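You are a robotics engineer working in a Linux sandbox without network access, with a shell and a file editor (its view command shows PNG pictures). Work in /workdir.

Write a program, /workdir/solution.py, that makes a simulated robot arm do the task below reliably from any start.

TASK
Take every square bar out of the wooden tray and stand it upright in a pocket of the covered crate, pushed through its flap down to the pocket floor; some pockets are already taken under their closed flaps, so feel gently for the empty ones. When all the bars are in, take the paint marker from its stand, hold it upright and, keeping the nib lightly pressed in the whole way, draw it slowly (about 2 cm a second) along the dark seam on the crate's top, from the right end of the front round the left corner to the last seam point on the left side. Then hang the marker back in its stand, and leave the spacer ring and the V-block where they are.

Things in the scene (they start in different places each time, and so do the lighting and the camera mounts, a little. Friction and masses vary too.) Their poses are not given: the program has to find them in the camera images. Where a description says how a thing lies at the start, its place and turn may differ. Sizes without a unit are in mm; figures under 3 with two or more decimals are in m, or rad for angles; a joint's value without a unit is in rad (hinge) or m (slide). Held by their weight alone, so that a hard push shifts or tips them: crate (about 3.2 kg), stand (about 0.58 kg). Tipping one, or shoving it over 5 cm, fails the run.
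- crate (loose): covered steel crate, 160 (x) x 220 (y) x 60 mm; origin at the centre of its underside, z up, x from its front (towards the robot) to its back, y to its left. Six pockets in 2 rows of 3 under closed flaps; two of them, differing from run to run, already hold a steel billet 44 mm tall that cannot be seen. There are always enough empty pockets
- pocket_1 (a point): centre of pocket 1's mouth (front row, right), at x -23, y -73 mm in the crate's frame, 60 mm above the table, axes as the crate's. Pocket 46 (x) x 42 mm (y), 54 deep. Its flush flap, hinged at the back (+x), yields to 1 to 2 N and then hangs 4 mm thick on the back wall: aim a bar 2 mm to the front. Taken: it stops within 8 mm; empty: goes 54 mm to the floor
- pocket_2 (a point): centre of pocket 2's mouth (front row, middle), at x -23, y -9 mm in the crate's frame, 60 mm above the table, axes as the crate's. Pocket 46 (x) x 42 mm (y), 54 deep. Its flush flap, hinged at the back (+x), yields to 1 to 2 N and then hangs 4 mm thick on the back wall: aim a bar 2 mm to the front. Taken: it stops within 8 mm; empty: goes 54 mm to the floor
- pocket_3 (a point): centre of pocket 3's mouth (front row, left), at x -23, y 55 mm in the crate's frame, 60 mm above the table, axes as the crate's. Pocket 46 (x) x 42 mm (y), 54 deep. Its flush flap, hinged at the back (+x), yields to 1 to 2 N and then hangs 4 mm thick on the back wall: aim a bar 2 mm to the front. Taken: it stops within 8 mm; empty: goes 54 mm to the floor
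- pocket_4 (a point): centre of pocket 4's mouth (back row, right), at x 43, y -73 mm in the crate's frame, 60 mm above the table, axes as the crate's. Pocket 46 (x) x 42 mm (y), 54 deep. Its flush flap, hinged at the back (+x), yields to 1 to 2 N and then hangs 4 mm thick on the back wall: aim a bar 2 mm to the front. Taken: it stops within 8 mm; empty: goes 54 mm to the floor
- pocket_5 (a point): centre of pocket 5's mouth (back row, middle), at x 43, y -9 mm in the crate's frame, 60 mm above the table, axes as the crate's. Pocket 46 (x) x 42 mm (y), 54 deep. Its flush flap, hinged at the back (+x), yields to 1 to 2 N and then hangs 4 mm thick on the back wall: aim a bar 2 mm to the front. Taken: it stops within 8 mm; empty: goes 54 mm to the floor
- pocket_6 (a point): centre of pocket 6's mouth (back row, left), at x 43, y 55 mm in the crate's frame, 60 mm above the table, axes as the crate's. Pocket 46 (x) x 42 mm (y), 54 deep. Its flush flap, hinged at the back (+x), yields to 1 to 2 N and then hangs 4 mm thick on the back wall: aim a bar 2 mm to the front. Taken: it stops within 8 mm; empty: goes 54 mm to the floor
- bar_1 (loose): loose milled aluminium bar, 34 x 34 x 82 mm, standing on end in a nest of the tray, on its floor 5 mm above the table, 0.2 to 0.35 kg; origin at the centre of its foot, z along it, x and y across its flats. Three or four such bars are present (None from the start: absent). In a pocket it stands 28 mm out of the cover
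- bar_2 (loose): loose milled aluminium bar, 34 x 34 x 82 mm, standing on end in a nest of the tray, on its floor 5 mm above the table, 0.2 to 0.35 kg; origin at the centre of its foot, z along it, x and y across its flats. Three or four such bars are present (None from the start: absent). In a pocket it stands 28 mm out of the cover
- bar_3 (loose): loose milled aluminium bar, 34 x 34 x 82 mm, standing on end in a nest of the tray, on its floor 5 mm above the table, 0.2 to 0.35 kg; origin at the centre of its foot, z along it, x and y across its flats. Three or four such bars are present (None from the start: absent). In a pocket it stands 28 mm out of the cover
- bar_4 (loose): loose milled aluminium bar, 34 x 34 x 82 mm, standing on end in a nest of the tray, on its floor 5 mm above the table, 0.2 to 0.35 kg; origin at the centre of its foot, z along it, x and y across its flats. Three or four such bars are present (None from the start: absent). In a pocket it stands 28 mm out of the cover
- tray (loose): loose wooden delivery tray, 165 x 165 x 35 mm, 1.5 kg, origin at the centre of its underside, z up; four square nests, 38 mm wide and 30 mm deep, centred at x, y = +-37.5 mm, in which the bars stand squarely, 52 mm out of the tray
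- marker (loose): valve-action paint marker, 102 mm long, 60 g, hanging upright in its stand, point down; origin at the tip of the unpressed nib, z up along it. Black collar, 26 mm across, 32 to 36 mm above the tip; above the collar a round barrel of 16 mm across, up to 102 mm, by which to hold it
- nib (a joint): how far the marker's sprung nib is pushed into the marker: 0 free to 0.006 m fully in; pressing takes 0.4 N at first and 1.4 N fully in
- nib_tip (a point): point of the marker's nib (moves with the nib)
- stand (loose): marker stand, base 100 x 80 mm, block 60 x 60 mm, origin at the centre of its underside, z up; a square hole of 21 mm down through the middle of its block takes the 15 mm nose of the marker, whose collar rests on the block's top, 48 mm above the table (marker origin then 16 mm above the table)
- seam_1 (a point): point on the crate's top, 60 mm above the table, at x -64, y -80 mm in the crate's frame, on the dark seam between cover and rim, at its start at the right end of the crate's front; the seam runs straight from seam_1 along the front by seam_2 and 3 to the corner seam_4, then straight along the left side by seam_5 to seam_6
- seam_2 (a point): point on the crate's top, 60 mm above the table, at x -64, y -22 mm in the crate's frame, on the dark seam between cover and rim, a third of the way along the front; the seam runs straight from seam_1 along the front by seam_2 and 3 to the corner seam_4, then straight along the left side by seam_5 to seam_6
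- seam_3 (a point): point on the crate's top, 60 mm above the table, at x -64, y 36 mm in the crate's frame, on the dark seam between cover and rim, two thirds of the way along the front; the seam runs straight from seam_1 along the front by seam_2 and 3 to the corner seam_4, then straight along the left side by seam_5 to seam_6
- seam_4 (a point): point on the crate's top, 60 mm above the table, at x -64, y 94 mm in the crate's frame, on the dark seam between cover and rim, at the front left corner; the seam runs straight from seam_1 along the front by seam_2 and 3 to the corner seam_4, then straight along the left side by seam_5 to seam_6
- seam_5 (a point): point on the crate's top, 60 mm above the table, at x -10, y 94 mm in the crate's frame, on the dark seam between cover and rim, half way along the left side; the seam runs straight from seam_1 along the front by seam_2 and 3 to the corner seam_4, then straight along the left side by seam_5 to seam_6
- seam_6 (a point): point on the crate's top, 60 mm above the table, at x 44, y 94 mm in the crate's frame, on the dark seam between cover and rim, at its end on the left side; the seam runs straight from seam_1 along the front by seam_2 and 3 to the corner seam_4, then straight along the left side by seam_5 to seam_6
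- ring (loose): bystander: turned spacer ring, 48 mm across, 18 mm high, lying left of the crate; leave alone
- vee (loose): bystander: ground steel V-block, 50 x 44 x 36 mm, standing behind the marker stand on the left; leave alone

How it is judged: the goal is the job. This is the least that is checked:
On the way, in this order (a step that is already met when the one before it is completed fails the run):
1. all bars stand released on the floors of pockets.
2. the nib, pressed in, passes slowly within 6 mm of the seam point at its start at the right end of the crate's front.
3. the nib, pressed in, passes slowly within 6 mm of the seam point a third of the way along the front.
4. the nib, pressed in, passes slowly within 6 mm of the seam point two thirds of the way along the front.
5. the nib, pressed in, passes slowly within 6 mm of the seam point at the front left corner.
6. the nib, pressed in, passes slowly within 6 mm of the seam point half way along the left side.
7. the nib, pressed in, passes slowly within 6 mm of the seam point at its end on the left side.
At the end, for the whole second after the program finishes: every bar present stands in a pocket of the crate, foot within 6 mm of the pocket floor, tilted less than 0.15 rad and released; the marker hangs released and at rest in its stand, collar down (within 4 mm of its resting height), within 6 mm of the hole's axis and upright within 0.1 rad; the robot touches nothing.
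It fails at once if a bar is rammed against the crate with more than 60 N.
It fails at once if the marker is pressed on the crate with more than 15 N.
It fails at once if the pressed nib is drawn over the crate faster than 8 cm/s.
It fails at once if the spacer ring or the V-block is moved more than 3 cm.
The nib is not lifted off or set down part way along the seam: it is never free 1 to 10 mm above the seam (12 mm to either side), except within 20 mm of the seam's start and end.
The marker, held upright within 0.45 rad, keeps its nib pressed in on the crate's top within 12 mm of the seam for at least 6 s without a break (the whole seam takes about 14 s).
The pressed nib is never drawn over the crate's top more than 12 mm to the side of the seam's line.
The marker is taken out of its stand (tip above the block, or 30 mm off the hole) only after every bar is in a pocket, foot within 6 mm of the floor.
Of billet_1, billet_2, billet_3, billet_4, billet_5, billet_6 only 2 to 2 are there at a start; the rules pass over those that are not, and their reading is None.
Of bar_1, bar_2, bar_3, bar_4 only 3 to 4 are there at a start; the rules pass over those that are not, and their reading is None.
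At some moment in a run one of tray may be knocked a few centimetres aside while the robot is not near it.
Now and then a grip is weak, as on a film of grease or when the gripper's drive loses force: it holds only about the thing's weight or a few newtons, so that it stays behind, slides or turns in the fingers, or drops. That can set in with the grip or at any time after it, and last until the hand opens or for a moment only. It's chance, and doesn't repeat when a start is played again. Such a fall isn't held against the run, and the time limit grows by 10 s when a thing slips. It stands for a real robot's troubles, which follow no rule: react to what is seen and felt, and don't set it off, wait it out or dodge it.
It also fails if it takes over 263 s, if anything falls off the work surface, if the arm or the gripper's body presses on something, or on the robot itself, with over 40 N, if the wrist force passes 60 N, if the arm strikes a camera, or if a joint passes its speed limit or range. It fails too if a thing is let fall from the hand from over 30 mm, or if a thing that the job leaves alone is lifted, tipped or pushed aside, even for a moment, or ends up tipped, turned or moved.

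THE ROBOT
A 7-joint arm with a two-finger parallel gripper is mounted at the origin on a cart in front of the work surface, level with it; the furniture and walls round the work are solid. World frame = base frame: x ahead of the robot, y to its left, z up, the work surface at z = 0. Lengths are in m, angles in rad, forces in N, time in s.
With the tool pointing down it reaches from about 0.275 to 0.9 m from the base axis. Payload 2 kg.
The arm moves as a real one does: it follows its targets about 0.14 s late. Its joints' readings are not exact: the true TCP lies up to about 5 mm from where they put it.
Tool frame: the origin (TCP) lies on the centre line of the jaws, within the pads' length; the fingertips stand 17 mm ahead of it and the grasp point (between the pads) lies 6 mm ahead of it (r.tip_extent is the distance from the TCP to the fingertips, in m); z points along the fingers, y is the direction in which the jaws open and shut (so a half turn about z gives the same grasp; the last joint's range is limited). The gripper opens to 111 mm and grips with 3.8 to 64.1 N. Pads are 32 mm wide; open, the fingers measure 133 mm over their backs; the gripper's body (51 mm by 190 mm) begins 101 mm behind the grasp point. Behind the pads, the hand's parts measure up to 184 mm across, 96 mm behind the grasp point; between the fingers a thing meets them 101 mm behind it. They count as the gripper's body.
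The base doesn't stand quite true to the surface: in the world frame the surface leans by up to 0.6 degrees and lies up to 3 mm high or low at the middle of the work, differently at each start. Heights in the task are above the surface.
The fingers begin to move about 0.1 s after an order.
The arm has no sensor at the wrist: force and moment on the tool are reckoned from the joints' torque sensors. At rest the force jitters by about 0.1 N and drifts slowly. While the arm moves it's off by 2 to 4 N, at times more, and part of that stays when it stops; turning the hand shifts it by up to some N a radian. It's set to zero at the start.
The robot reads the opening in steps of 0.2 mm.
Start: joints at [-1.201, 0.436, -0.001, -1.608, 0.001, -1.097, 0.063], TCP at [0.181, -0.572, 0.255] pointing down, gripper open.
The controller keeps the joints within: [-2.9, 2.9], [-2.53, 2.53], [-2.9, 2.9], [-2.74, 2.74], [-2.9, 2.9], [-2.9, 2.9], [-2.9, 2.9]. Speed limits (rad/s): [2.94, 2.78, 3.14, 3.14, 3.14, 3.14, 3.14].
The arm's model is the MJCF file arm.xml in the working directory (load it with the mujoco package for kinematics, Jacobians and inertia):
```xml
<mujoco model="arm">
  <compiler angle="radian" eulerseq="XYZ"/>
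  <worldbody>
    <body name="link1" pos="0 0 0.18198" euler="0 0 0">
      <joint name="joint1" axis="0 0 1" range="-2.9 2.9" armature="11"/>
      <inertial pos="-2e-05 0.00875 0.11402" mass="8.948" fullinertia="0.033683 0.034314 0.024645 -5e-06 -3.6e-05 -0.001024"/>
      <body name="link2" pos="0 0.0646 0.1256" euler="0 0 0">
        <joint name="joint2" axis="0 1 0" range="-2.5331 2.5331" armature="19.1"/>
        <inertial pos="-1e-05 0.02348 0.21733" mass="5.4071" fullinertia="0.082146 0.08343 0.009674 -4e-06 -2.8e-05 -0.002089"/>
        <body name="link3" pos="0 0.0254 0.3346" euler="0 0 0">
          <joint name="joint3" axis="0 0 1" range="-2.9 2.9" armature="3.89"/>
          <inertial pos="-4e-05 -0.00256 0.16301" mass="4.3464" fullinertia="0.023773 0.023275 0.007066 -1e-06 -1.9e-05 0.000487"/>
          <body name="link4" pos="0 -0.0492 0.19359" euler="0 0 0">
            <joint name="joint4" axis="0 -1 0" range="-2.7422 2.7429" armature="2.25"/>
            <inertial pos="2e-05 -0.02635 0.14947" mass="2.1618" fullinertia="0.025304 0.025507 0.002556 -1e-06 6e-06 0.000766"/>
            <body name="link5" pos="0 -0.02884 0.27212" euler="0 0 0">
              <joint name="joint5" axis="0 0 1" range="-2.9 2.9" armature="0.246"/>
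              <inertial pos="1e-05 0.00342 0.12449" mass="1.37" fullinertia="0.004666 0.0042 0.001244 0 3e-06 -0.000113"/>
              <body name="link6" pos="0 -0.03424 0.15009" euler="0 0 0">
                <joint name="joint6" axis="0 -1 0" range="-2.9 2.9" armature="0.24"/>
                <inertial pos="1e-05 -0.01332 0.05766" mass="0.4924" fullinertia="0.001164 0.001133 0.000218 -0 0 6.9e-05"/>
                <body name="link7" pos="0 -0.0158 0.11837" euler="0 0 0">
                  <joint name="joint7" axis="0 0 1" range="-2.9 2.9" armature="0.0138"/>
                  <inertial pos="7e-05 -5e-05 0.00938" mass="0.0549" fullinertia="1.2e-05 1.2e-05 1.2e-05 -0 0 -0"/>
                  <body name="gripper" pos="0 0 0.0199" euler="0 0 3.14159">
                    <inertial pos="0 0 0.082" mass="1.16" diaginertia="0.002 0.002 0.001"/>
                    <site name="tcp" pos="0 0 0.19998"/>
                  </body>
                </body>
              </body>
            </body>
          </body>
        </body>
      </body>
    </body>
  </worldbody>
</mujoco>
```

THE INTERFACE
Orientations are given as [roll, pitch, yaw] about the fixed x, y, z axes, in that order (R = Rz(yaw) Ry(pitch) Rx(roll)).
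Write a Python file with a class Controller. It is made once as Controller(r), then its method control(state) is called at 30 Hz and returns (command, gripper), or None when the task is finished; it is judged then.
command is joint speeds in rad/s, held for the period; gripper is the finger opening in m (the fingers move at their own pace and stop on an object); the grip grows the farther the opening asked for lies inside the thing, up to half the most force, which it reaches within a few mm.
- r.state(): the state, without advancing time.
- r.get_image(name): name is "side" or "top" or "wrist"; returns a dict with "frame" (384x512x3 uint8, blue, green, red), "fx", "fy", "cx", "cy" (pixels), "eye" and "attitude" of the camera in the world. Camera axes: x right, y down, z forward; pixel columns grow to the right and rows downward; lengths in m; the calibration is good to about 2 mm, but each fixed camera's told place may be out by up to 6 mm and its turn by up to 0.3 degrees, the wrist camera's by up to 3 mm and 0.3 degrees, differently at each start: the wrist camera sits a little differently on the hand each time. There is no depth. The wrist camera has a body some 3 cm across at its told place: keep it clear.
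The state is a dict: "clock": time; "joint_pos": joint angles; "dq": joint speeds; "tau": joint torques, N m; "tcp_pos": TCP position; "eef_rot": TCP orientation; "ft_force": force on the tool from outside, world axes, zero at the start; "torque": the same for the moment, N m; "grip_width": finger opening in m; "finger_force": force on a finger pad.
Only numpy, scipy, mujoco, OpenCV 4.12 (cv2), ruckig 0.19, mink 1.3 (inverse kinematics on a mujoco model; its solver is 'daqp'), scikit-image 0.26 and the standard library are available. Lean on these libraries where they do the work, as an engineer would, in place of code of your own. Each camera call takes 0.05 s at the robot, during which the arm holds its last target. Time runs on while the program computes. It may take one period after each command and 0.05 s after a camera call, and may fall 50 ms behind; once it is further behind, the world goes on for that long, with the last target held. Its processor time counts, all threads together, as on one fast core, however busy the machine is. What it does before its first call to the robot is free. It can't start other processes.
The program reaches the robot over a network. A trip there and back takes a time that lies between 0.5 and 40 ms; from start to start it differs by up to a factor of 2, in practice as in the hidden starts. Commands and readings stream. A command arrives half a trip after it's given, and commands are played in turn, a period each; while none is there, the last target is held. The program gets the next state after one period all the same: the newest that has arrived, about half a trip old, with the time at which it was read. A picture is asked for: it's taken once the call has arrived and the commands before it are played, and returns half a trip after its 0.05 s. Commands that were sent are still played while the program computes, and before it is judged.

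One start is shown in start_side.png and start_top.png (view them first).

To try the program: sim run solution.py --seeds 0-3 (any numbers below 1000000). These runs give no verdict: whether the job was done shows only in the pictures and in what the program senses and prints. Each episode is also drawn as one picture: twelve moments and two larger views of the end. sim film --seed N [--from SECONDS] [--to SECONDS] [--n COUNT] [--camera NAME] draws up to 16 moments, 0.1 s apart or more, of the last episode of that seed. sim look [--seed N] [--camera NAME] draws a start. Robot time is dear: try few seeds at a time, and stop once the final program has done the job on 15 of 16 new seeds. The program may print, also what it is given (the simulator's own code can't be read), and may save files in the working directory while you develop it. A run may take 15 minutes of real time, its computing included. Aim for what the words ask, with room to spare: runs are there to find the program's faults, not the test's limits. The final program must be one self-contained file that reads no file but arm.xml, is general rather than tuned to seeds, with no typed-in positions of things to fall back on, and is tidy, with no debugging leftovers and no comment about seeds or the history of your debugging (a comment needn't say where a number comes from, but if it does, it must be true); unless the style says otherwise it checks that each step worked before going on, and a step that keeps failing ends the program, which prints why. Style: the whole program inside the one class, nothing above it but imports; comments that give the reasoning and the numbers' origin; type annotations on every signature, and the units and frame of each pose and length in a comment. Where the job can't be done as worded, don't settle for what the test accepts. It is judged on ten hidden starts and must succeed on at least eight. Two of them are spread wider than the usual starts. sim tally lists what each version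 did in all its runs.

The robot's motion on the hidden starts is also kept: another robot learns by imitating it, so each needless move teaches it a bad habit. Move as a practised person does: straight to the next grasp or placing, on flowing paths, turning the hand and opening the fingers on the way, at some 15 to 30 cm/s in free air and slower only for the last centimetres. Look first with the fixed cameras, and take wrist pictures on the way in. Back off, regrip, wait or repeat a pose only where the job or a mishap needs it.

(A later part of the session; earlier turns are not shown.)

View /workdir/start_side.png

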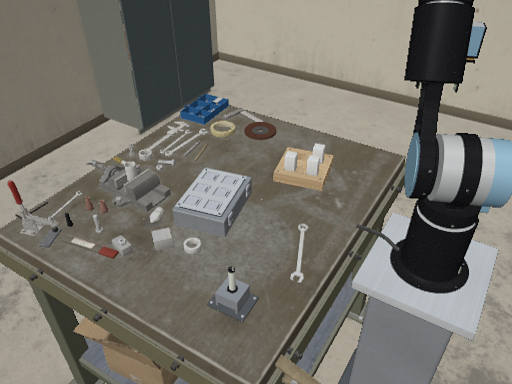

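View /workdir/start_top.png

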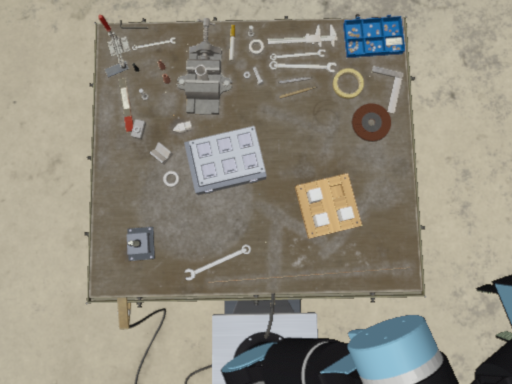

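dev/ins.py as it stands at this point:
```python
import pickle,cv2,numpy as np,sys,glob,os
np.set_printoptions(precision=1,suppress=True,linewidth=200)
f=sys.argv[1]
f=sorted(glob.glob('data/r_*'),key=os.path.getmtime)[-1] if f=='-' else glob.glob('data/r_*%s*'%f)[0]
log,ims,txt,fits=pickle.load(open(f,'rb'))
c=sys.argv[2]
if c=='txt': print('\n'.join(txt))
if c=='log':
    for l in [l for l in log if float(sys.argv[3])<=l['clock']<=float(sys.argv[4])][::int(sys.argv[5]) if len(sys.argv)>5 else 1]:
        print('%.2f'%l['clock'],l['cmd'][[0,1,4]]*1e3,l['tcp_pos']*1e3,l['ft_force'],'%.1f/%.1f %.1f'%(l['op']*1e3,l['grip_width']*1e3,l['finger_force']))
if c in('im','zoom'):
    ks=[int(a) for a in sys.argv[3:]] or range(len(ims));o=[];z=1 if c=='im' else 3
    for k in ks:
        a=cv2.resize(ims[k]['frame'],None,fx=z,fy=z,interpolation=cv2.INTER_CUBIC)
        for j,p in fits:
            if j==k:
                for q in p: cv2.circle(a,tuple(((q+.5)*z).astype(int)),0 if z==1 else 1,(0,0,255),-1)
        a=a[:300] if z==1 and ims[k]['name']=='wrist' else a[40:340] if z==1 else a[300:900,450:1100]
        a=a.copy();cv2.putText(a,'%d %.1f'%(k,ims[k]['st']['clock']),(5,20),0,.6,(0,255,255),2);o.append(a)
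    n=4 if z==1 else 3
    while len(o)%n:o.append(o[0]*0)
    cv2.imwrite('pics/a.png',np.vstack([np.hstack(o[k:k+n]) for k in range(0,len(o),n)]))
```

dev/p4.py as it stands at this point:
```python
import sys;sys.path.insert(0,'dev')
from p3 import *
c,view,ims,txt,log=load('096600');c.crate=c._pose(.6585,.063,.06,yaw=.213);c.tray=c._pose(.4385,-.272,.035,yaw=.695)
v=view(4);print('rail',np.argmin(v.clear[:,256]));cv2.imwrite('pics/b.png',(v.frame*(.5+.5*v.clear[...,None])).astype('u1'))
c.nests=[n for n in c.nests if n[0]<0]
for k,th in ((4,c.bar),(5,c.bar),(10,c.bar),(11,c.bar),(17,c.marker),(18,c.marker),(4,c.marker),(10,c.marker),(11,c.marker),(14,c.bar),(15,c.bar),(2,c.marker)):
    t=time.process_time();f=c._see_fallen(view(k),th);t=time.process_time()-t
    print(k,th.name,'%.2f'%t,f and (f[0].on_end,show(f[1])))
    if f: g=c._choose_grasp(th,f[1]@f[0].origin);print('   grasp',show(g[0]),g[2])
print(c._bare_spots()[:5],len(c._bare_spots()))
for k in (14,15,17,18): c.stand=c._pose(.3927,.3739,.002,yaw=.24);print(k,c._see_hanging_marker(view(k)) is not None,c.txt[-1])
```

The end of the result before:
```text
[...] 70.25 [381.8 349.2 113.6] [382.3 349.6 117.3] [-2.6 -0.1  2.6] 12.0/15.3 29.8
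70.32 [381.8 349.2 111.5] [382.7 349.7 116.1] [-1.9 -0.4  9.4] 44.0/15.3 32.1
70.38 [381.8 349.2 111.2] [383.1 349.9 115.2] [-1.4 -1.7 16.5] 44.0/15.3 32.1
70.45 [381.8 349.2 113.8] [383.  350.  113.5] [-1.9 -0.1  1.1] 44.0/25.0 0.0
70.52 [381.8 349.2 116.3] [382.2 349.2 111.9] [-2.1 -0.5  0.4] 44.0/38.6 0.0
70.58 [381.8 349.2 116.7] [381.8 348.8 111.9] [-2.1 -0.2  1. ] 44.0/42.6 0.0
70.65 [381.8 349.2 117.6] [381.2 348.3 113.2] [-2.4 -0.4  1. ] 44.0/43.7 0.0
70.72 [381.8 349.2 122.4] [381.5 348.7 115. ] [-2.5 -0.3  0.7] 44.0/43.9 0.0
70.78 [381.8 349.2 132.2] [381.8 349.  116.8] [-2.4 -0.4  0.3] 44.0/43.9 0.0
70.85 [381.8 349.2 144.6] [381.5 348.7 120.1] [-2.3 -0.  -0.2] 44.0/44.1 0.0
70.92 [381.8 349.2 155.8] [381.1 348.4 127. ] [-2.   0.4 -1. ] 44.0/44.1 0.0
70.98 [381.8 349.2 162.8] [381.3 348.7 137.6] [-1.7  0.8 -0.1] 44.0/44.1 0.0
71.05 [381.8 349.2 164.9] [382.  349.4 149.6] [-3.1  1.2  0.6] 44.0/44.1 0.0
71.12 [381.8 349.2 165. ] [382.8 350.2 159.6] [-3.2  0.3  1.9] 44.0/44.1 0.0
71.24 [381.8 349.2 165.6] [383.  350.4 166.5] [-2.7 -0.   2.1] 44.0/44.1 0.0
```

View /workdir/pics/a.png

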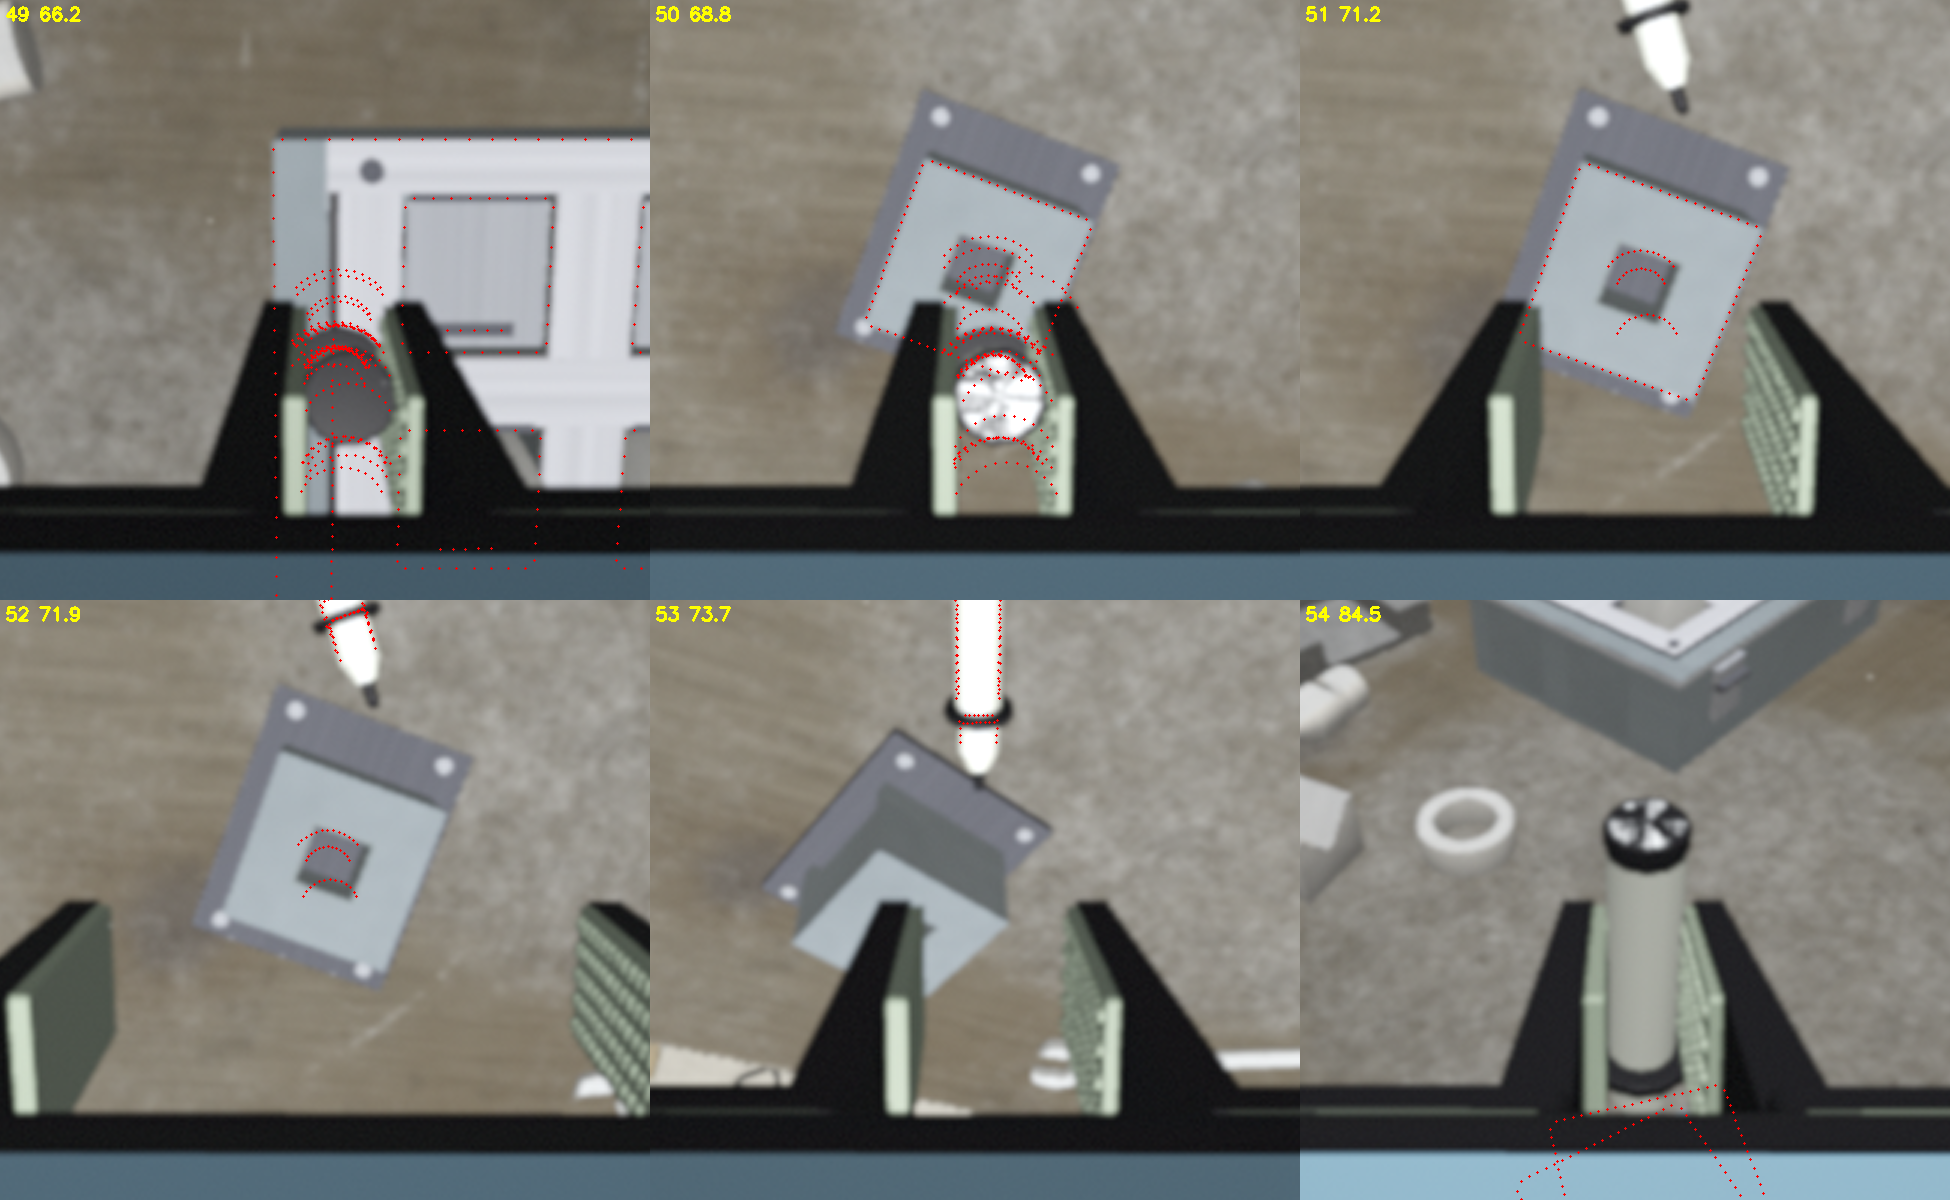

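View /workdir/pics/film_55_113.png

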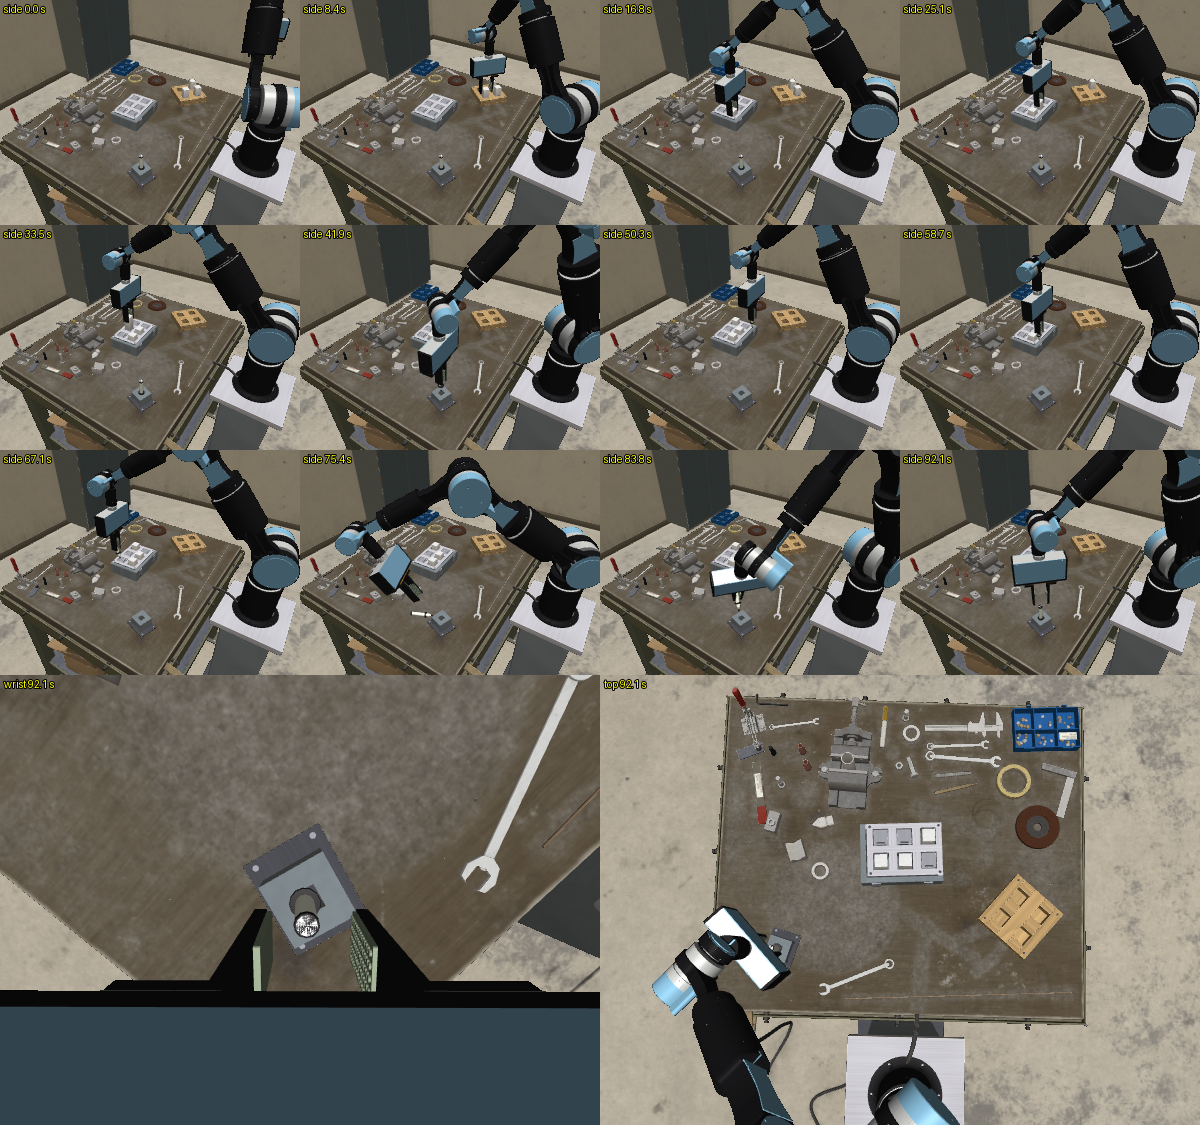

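```bash
cd /workdir && python dev/ins.py 223240840 txt | awk '($1>51 && $1<66.2)' | grep marker | sed -E 's/fit \[.(bar|marker).held_edges.\] \[[^]]*\]//; s/d=\[[^]]*\]//'| cut -c1-180; python dev/ins.py 223240840 log 51 68.5 10; python - <<'E'
import pickle,cv2,numpy as np
log,ims,txt,fits=pickle.load(open('data/r_223240840.pkl','rb'))
o=[cv2.resize(ims[k]['frame'][185:280,235:295],None,fx=5,fy=5,interpolation=cv2.INTER_CUBIC) for k in range(39,51)]
cv2.imwrite('pics/b.png',np.vstack([np.hstack(o[:6]),np.hstack(o[6:])]))
E
```

View /workdir/pics/b.png

```text
51.59 #35  q=0.95  hand [ 0.8 -0.1 -0.  -0.   0.4  0. ]
52.64 #36  q=0.95  hand [ 0.7 -0.2 -0.  -0.  -0.5 -0. ]
53.69 #37  q=0.95  hand [ 0.7 -0.2 -0.  -0.  -0.5 -0. ]
54.75 #38  q=0.95  hand [ 0.7 -0.2  0.  -0.  -0.5 -0. ]
55.80 #39  q=0.95  hand [ 0.7 -0.2  0.  -0.  -0.5 -0. ]
56.85 #40  q=0.95  hand [ 0.7 -0.2  0.  -0.  -0.5 -0. ]
57.90 #41  q=0.95  hand [ 0.7 -0.2 -0.  -0.  -0.5 -0. ]
58.95 #42  q=0.95  hand [ 0.7 -0.2  0.  -0.  -0.5 -0. ]
60.01 #43  q=0.95  hand [ 0.7 -0.2  0.  -0.  -0.5 -0. ]
60.89 #44  q=0.92  hand [ 0.7 -0.2  0.  -0.  -0.6 -0. ]
61.94 #45  q=0.59  hand [-2.8 -0.  -0.   0.   4.7 -0. ]
61.94 #45  q=0.64  hand [-3.3 -0.  -0.   0.   3.9 -0. ]
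61.94 #45  q=0.41  hand [-9.7  0.9 -1.2 -0.  -5.1  0. ]
61.94 #45  q=0.59  hand [-1.1  0.   0.1 -0.   7.1  0. ]
61.94 #45  q=0.13  hand [ -6.6   0.6  -1.7   0.  -14.7   0. ]
61.94 #45  q=0.62  hand [ 3.2 -0.  -0.8 -0.  13.3 -0. ]
61.94 #45  q=0.13  hand [-10.3   0.3  -4.3  -0.  -14.3   0. ]
61.94 #45  q=0.31  hand [-1.6 -1.9  0.7 -0.  23.7  0. ]
62.99 #46  q=0.38  hand [-7.5  0.7  0.   0.   3.1 -0. ]
62.99 #46  q=0.49  hand [-8.6  0.5  0.   0.   1.6 -0. ]
62.99 #46  q=0.38  hand [-11.4   0.8  -1.4   0.   -2.   -0. ]
62.99 #46  q=0.44  hand [-2.8  0.6  0.3  0.   9.5 -0. ]
62.99 #46  q=0.08  hand [-3.5 -0.3 -0.9 -0.  -9.   0. ]
62.99 #46  q=0.72  hand [ 1.7 -0.  -0.4  0.  15.8 -0. ]
62.99 #46  q=0.08  hand [ -7.1   0.1  -3.    0.  -15.8  -0. ]
62.99 #46  q=0.51  hand [ 5.6  0.1 -2.4  0.  21.5  0. ]
64.05 #47  q=0.44  hand [-8.8  0.9  0.   0.   1.3 -0. ]
64.05 #47  q=0.41  hand [-8.9  0.8  0.   0.   1.1 -0. ]
64.05 #47  q=0.05  hand [-9.3  2.4 -1.1  0.  -7.4 -0. ]
64.05 #47  q=0.38  hand [-5.   0.1  0.6  0.   6.8  0. ]
64.05 #47  q=0.05  hand [ -2.6  -0.2  -0.7   0.  -10.4  -0. ]
64.05 #47  q=0.26  hand [-1.1 -1.6  0.3 -0.  15.9  0. ]
64.05 #47  q=0.15  hand [ -7.   -0.2  -2.9  -0.  -17.2   0. ]
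64.05 #47  q=0.26  hand [ 2.8 -1.5 -1.2 -0.  22.1 -0. ]
65.10 #48  q=0.44  hand [-8.9  0.2  0.  -0.   1.8  0. ]
65.10 #48  q=0.41  hand [-9.6  0.2  0.  -0.   0.7 -0. ]
65.10 #48  q=0.03  hand [-10.    0.7  -1.2  -0.   -9.7  -0. ]
65.10 #48  q=0.38  hand [-8.2 -2.2  1.  -0.   4.9 -0. ]
65.10 #48  q=0.05  hand [ -3.9  -0.4  -1.   -0.  -10.8   0. ]
65.10 #48  q=0.26  hand [-2.2 -1.7  0.6 -0.  14.  -0. ]
65.10 #48  q=0.08  hand [ -6.3  -0.5  -2.7  -0.  -13.8   0. ]
65.10 #48  q=0.28  hand [ 2.6 -2.1 -1.1 -0.  21.4 -0. ]
66.15 #49  q=0.31  hand [-8.7  0.9  0.   0.   1.5 -0. ]
66.15 #49  q=0.36  hand [-8.7  0.6  0.   0.   1.7 -0. ]
66.15 #49  q=0.28  hand [-12.5   1.1  -1.5   0.   -4.5  -0. ]
66.15 #49  q=0.28  hand [-2.4  0.1  0.3  0.  10.6 -0. ]
66.15 #49  q=0.05  hand [ -4.8  -0.2  -1.2  -0.  -10.4  -0. ]
66.15 #49  q=0.56  hand [ 1.6  0.  -0.4  0.  16.  -0. ]
66.15 #49  q=0.08  hand [ -6.3   0.2  -2.7   0.  -14.8  -0. ]
66.15 #49  q=0.33  hand [ 2.6  1.1 -1.1 -0.  23.9  0. ]
51.02 [587.9 -57.9 132.6] [588.5 -58.  133.8] [-2.3 -0.6  1.2] 12.0/15.3 29.8
51.36 [587.9 -57.9 130.9] [588.5 -58.  132. ] [-2.4 -0.9  3.1] 12.0/15.3 29.8
51.74 [587.8 -56.4 134.1] [587.4 -58.  132.6] [-2.1 -0.7  1.9] 12.0/15.3 29.8
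52.08 [587.5 -49.8 134.2] [588.3 -53.8 134.3] [-2.3 -0.6  1.4] 12.0/15.3 29.8
52.41 [587.2 -43.1 134.2] [587.9 -46.5 134.5] [-2.1 -0.5  0.9] 12.0/15.3 29.8
52.79 [586.9 -36.5 134.3] [587.5 -39.2 134.5] [-1.9 -0.2  1.6] 12.0/15.3 29.8
53.12 [586.7 -29.8 134.4] [587.3 -33.2 134.6] [-2.5 -0.5  1.2] 12.0/15.3 29.8
53.46 [586.4 -23.1 134.4] [587.  -26.5 134.6] [-1.8 -1.3  0.9] 12.0/15.3 29.8
53.85 [586.1 -16.5 134.5] [586.7 -19.2 134.7] [-1.9 -0.9  0.7] 12.0/15.3 29.8
54.18 [585.8  -9.8 134.5] [586.4 -13.2 134.7] [-2.6 -0.3  1. ] 12.0/15.3 29.8
54.52 [585.5  -3.2 134.6] [586.1  -6.5 134.8] [-2.8 -1.   1.1] 12.0/15.3 29.8
54.90 [585.2   3.5 134.6] [585.8   0.8 134.9] [-2.9 -0.9  1.3] 12.0/15.3 29.8
55.23 [584.9  10.2 134.7] [585.6   6.8 134.9] [-3.  -1.5  2. ] 12.0/15.3 29.8
55.57 [584.7  16.8 134.7] [585.3  13.5 134.9] [-2.8 -1.   1.8] 12.0/15.3 29.8
55.95 [584.4  23.5 134.7] [585.   20.8 134.9] [-3.4 -0.5  1.4] 12.0/15.3 29.8
56.28 [584.1  30.1 134.7] [584.7  26.8 134.9] [-3.6 -0.4  0.9] 12.0/15.3 29.8
56.62 [583.8  36.8 134.8] [584.4  33.5 134.9] [-2.2 -0.8  1.1] 12.0/15.3 29.8
57.00 [583.5  43.5 134.8] [584.   40.8 135. ] [-2.5 -1.1  0.7] 12.0/15.3 29.8
57.33 [583.2  50.1 134.9] [583.8  46.8 135.2] [-2.1 -1.5  0.6] 12.0/15.3 29.8
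57.67 [582.9  56.8 134.9] [583.7  53.6 135.5] [-3.  -0.9  0.4] 12.0/15.3 29.8
58.05 [582.7  63.5 134.9] [583.3  60.8 135.3] [-2.3 -0.3  0.9] 12.0/15.3 29.8
58.38 [582.4  70.1 134.9] [583.   66.9 135.2] [-2.7 -0.2  0.8] 12.0/15.3 29.8
58.72 [582.1  76.8 135. ] [582.7  73.6 135.2] [-3.1 -0.1  1.2] 12.0/15.3 29.8
59.11 [581.8  83.4 135. ] [582.4  80.9 135.2] [-2.7 -0.6  0.8] 12.0/15.3 29.8
59.44 [581.5  90.1 135. ] [582.1  86.9 135.2] [-2.8 -0.9  0.9] 12.0/15.3 29.8
59.77 [581.2  96.8 135.1] [581.8  93.5 135.3] [-3.  -1.1  0.1] 12.0/15.3 29.8
60.16 [580.9 103.4 135. ] [581.5 100.9 135.3] [-2.8 -0.3  0.8] 12.0/15.3 29.8
60.49 [580.6 110.1 135.1] [581.2 106.9 135.3] [-2.5 -0.4  0.7] 12.0/15.3 29.8
60.83 [580.4 115.7 135.1] [580.9 113.6 135.3] [-2.6 -0.1  0.8] 12.0/15.3 29.8
61.21 [585.2 116.  135. ] [582.2 116.4 135.4] [-3.2  0.3  1.2] 12.0/15.3 29.8
61.54 [591.9 116.3 135.1] [589.  116.5 135.1] [-3.2 -0.3  1.7] 12.0/15.3 29.8
61.88 [598.5 116.6 135.1] [595.7 116.6 135.3] [-3.8 -0.4  0.3] 12.0/15.3 29.8
62.26 [605.2 116.9 135.1] [602.3 116.9 135.4] [-4.  -0.5  0.2] 12.0/15.3 29.8
62.59 [611.8 117.3 135.1] [609.  117.1 135.3] [-4.   0.2 -0.3] 12.0/15.3 29.8
62.92 [618.5 117.6 135.2] [615.7 117.5 135.4] [-4.7 -0.4  1.1] 12.0/15.3 29.8
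63.32 [625.2 117.9 135.1] [622.3 117.8 135.5] [-4.4  0.1 -0.1] 12.0/15.3 29.8
63.65 [631.8 118.2 135.2] [629.  118.1 135.4] [-4.3  0.3  0.2] 12.0/15.3 29.8
63.98 [638.5 118.6 135.2] [635.6 118.4 135.4] [-3.8  0.6 -0.1] 12.0/15.3 29.8
64.37 [645.1 118.9 135.1] [642.2 118.8 135.4] [-3.6  0.1  0.5] 12.0/15.3 29.8
64.70 [651.8 119.2 135.1] [649.  119.1 135.3] [-3.9  0.6  0.9] 12.0/15.3 29.8
65.03 [658.5 119.5 135.1] [655.6 119.4 135.3] [-3.6  0.3  1.7] 12.0/15.3 29.8
65.42 [665.1 119.9 135.1] [662.2 119.8 135.4] [-3.1 -0.2  1.7] 12.0/15.3 29.8
65.75 [671.8 120.2 135.1] [668.9 120.1 135.3] [-3.5  0.   1.1] 12.0/15.3 29.8
66.08 [678.4 120.5 135.1] [675.6 120.4 135.4] [-3.5  0.2  0.6] 12.0/15.3 29.8
66.47 [685.1 120.8 135. ] [682.2 120.8 135.4] [-4.  -0.2 -0.5] 12.0/15.3 29.8
66.80 [686.5 120.9 148.9] [686.7 120.9 135.3] [-3.   0.6  0. ] 12.0/15.3 29.8
67.13 [669.2 133.9 185. ] [686.5 121.6 178.1] [-3.1  0.4  1.6] 12.0/15.3 29.8
67.47 [603.7 182.9 185. ] [637.2 157.  185.3] [-2.9  0.2 -0.2] 12.0/15.3 29.8
67.80 [537.  232.9 185. ] [570.6 207.8 186.3] [-2.7 -0.3 -0. ] 12.0/15.3 29.8
68.13 [470.3 282.8 185. ] [504.  257.7 186.3] [-1.8  0.4  0.1] 12.0/15.3 29.8
68.47 [404.  332.4 185. ] [437.3 307.7 186.2] [-1.8  0.   0.6] 12.0/15.3 29.8
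```

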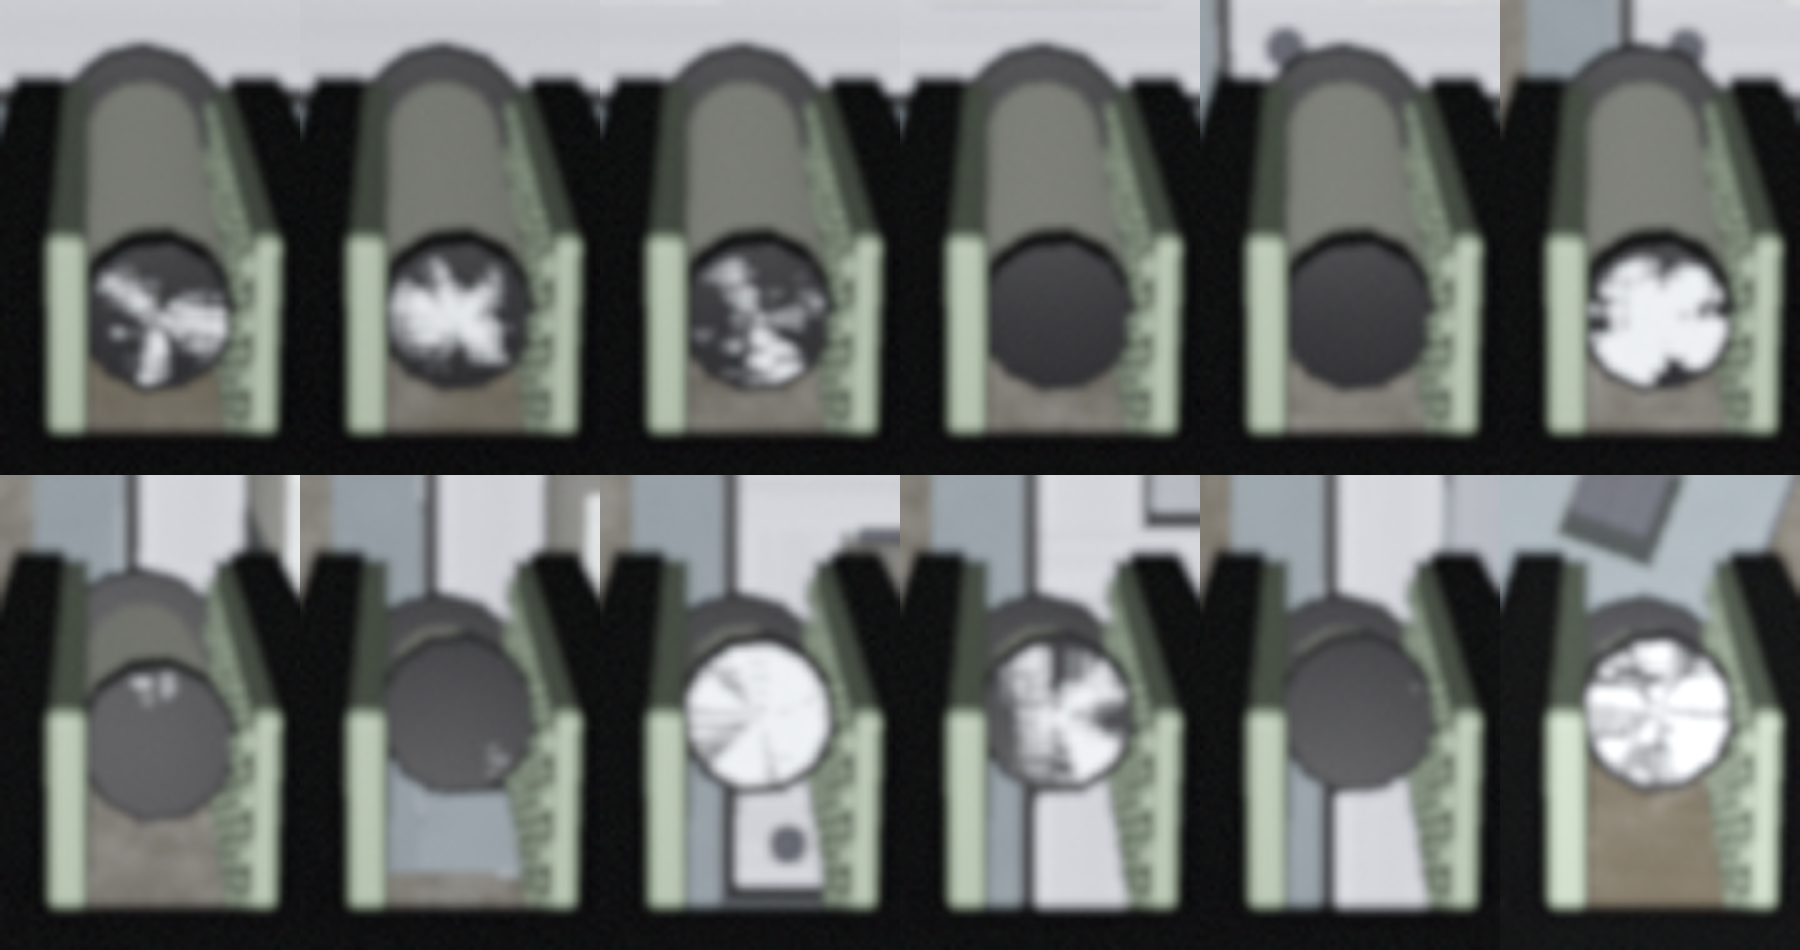

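```bash
cd /workdir && python - <<'E'
import pickle,glob,numpy as np
S=[]
for f in sorted(glob.glob('data/r_*')):
    log=pickle.load(open(f,'rb'))[0]
    t=np.array([l['clock'] for l in log]);F=np.array([l['finger_force'] for l in log]);w=np.array([l['grip_width'] for l in log]);op=np.array([l.get('op',0) for l in log])
    g=(F>.5)&(op<w-.002);e=np.flatnonzero(np.diff(np.r_[0,g,0]));
    for a,b in zip(e[::2],e[1::2]):
        if b-a<8: continue
        x=F[a+4:b];low=x<31.3
        if low.any():
            i=np.flatnonzero(low);print(f[7:-4],'w%.0f'%(w[a+4]*1e3),'grip at %.1f len %.1f onset +%.1f low for %.1f'%(t[a],t[b-1]-t[a],t[a+4+i[0]]-t[a],len(i)/30),'median %.1f min %.1f'%(np.median(x[low]),x.min()),F[a:a+5].round(1))
        else: S.append((x.min(),x.max()))
print(len(S),np.min(S,0),np.max(S,0))
E
python dev/ins.py 221754408 log 31.8 33.8 2
```

```text
216731215 w34 grip at 26.1 len 5.0 onset +3.3 low for 0.4 median 19.9 min 19.9 [32. 32. 32. 32. 32.]
217834442 w34 grip at 3.6 len 7.6 onset +4.0 low for 0.1 median 24.4 min 24.1 [32. 32. 32. 32. 32.]
217834442 w15 grip at 49.4 len 3.3 onset +0.2 low for 3.1 median 14.7 min 14.7 [17.5 32.1 32.  32.  32. ]
219298996 w34 grip at 36.6 len 1.8 onset +1.7 low for 0.1 median 24.6 min 23.6 [32. 32. 32. 32. 32.]
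220511792 w27 grip at 119.9 len 7.0 onset +0.1 low for 0.1 median 2.0 min 2.0 [2.5 2.7 2.8 2.8 2. ]
220602610 w34 grip at 63.4 len 0.4 onset +0.2 low for 0.2 median 14.3 min 14.2 [32. 32. 32. 32. 32.]
220602610 w34 grip at 90.8 len 0.4 onset +0.2 low for 0.2 median 10.7 min 10.5 [32. 32. 32. 32. 32.]
220602610 w27 grip at 152.5 len 6.9 onset +0.1 low for 0.1 median 4.9 min 4.8 [4.2 4.4 4.4 4.5 4.8]
220602610 w27 grip at 170.4 len 8.0 onset +0.1 low for 0.1 median 2.9 min 2.8 [2.8 3.4 4.  4.4 2.9]
221018570 w34 grip at 3.1 len 0.8 onset +0.2 low for 0.6 median 28.0 min 28.0 [32. 32. 32. 32. 32.]
221018570 w27 grip at 82.6 len 6.0 onset +0.1 low for 0.1 median 2.3 min 1.7 [3.1 4.8 4.8 4.9 2.3]
221018570 w27 grip at 98.9 len 8.6 onset +0.1 low for 0.1 median 3.1 min 3.0 [3.1 3.8 4.4 4.8 3. ]
221018570 w15 grip at 113.2 len 24.2 onset +7.8 low for 0.6 median 3.8 min 3.8 [17.5 32.  32.  32.  32. ]
221356516 w34 grip at 3.2 len 5.6 onset +3.2 low for 0.4 median 24.6 min 24.6 [32. 32. 32. 32. 32.]
221356516 w34 grip at 12.3 len 6.0 onset +5.1 low for 0.1 median 23.0 min 21.7 [ 0.7 32.  32.  32.  32. ]
221754408 w34 grip at 31.6 len 17.4 onset +1.5 low for 0.1 median 17.4 min 14.5 [32. 32. 32. 32. 32.]
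221754408 w15 grip at 52.5 len 3.0 onset +0.4 low for 2.6 median 27.7 min 27.7 [17.5 32.1 32.  32.  32. ]
223240840 w15 grip at 41.3 len 4.8 onset +0.2 low for 4.6 median 14.5 min 14.5 [17.6 32.1 32.  32.  21.4]
223240840 w15 grip at 46.8 len 23.5 onset +0.2 low for 22.4 median 29.8 min 29.8 [12.  32.  32.  32.  30.6]
223240840 w27 grip at 80.8 len 7.5 onset +0.1 low for 4.5 median 20.3 min 3.7 [2.4 2.9 3.5 3.9 3.7]
223297992 w15 grip at 45.4 len 0.6 onset +0.3 low for 0.3 median 5.3 min 5.1 [12. 32. 32. 32. 32.]
223297992 w15 grip at 48.3 len 6.7 onset +0.9 low for 0.1 median 5.2 min 3.9 [17.5 32.1 32.  32.  32. ]
164 [31.63336158 31.64831863] [32.04906106 33.80429267]
31.82 [ 492.2 -415.1   90.3] [ 492.5 -415.3   76.8] [ 1.2 -0.2 -2.7] 30.0/33.9 32.0
31.88 [ 492.2 -415.1  103. ] [ 491.7 -414.8   78.8] [ 1.2 -0.6 -3.7] 30.0/33.9 32.0
31.95 [ 492.2 -415.1  116.4] [ 490.8 -414.1   84.8] [ 0.4  0.1 -4.2] 30.0/33.9 32.0
32.07 [ 492.2 -415.1  129.7] [ 491.9 -414.9  105.5] [ 0.   0.4 -2.1] 30.0/33.9 32.0
32.13 [ 492.2 -415.1  143. ] [ 493.4 -416.1  116.7] [ 0.4 -0.4 -2.2] 30.0/33.9 32.0
32.20 [ 492.7 -414.1  156.4] [ 493.1 -415.8  126.7] [ 0.   0.2 -3. ] 30.0/33.9 32.0
32.27 [ 494.5 -410.5  169.4] [ 492.4 -415.3  137.8] [ 0.1 -0.5 -2.8] 30.0/33.9 32.0
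32.33 [ 498.4 -403.   179.5] [ 492.3 -415.1  150.4] [-0.1 -0.6 -3.9] 30.0/33.9 32.0
32.40 [ 504.2 -391.6  184.6] [ 493.4 -413.4  163.5] [-0.4 -1.1 -3.1] 30.0/33.9 32.0
32.47 [ 511.4 -377.7  185.6] [ 496.3 -408.5  175.2] [-0.8 -2.2 -2.5] 30.0/33.9 32.0
32.53 [ 519.  -362.9  185.6] [ 501.4 -400.   183.5] [-2.1 -1.9 -2.1] 30.0/33.9 32.0
32.60 [ 526.6 -348.1  185.6] [ 508.5 -388.1  187.8] [-1.  -1.4 -0.8] 30.0/33.9 32.0
32.67 [ 534.2 -333.2  185.6] [ 516.1 -373.7  188.9] [ 0.6 -0.5 -1.8] 30.0/33.9 32.0
32.73 [ 541.8 -318.4  185.6] [ 523.4 -358.1  188.6] [ 0.5 -0.6 -2.7] 30.0/33.9 32.0
32.80 [ 549.4 -303.6  185.6] [ 530.8 -342.6  188.2] [ 0.8 -0.3 -1.9] 30.0/33.9 32.0
32.87 [ 557.1 -288.8  185.6] [ 538.4 -327.4  187.9] [ 0.5  0.7 -1.7] 30.0/33.9 32.0
32.93 [ 564.7 -273.9  185.6] [ 546.2 -312.5  187.9] [ 0.3  0.7 -2. ] 30.0/33.9 32.0
33.00 [ 572.3 -259.1  185.6] [ 554.1 -297.8  187.9] [-0.2 -0.7 -2.1] 30.0/33.9 32.0
33.07 [ 579.9 -244.3  185.6] [ 561.7 -282.9  188. ] [ 0.1 -0.7 -2.8] 30.0/33.9 32.0
33.13 [ 587.5 -229.5  185.6] [ 568.9 -267.8  188.3] [-0.1 -0.8 -2.8] 30.0/33.9 14.5
33.20 [ 595.1 -214.6  185.6] [ 576.4 -253.   188.8] [ 0.6 -0.2 -1.9] 30.0/33.9 32.0
33.27 [ 602.8 -199.8  185.6] [ 584.2 -238.2  189. ] [ 0.7 -0.5 -1.7] 30.0/33.9 32.0
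33.33 [ 610.4 -185.   185.6] [ 591.9 -223.4  189. ] [-0.1 -0.9 -2.3] 30.0/33.9 32.0
33.40 [ 618.  -170.2  185.6] [ 599.5 -208.6  189. ] [-0.7  0.1 -2.6] 30.0/33.9 32.0
33.47 [ 625.6 -155.3  185.6] [ 607.1 -193.9  189. ] [-0.8  0.  -1.7] 30.0/33.9 32.0
33.53 [ 633.2 -140.5  185.6] [ 614.7 -179.2  189. ] [ 0.  -0.8 -1.4] 30.0/33.9 32.0
33.60 [ 640.8 -125.7  185.6] [ 622.4 -164.5  189.1] [-0.6 -1.  -2.1] 30.0/33.9 32.0
33.72 [ 647.6 -111.   185.6] [ 634.7 -140.4  188.8] [ 0.2 -0.7 -3.5] 30.0/33.9 32.0
33.78 [653.8 -96.3 185.6] [ 639.5 -130.4  188.6] [-1.  -1.1 -2.9] 30.0/33.9 32.1
```

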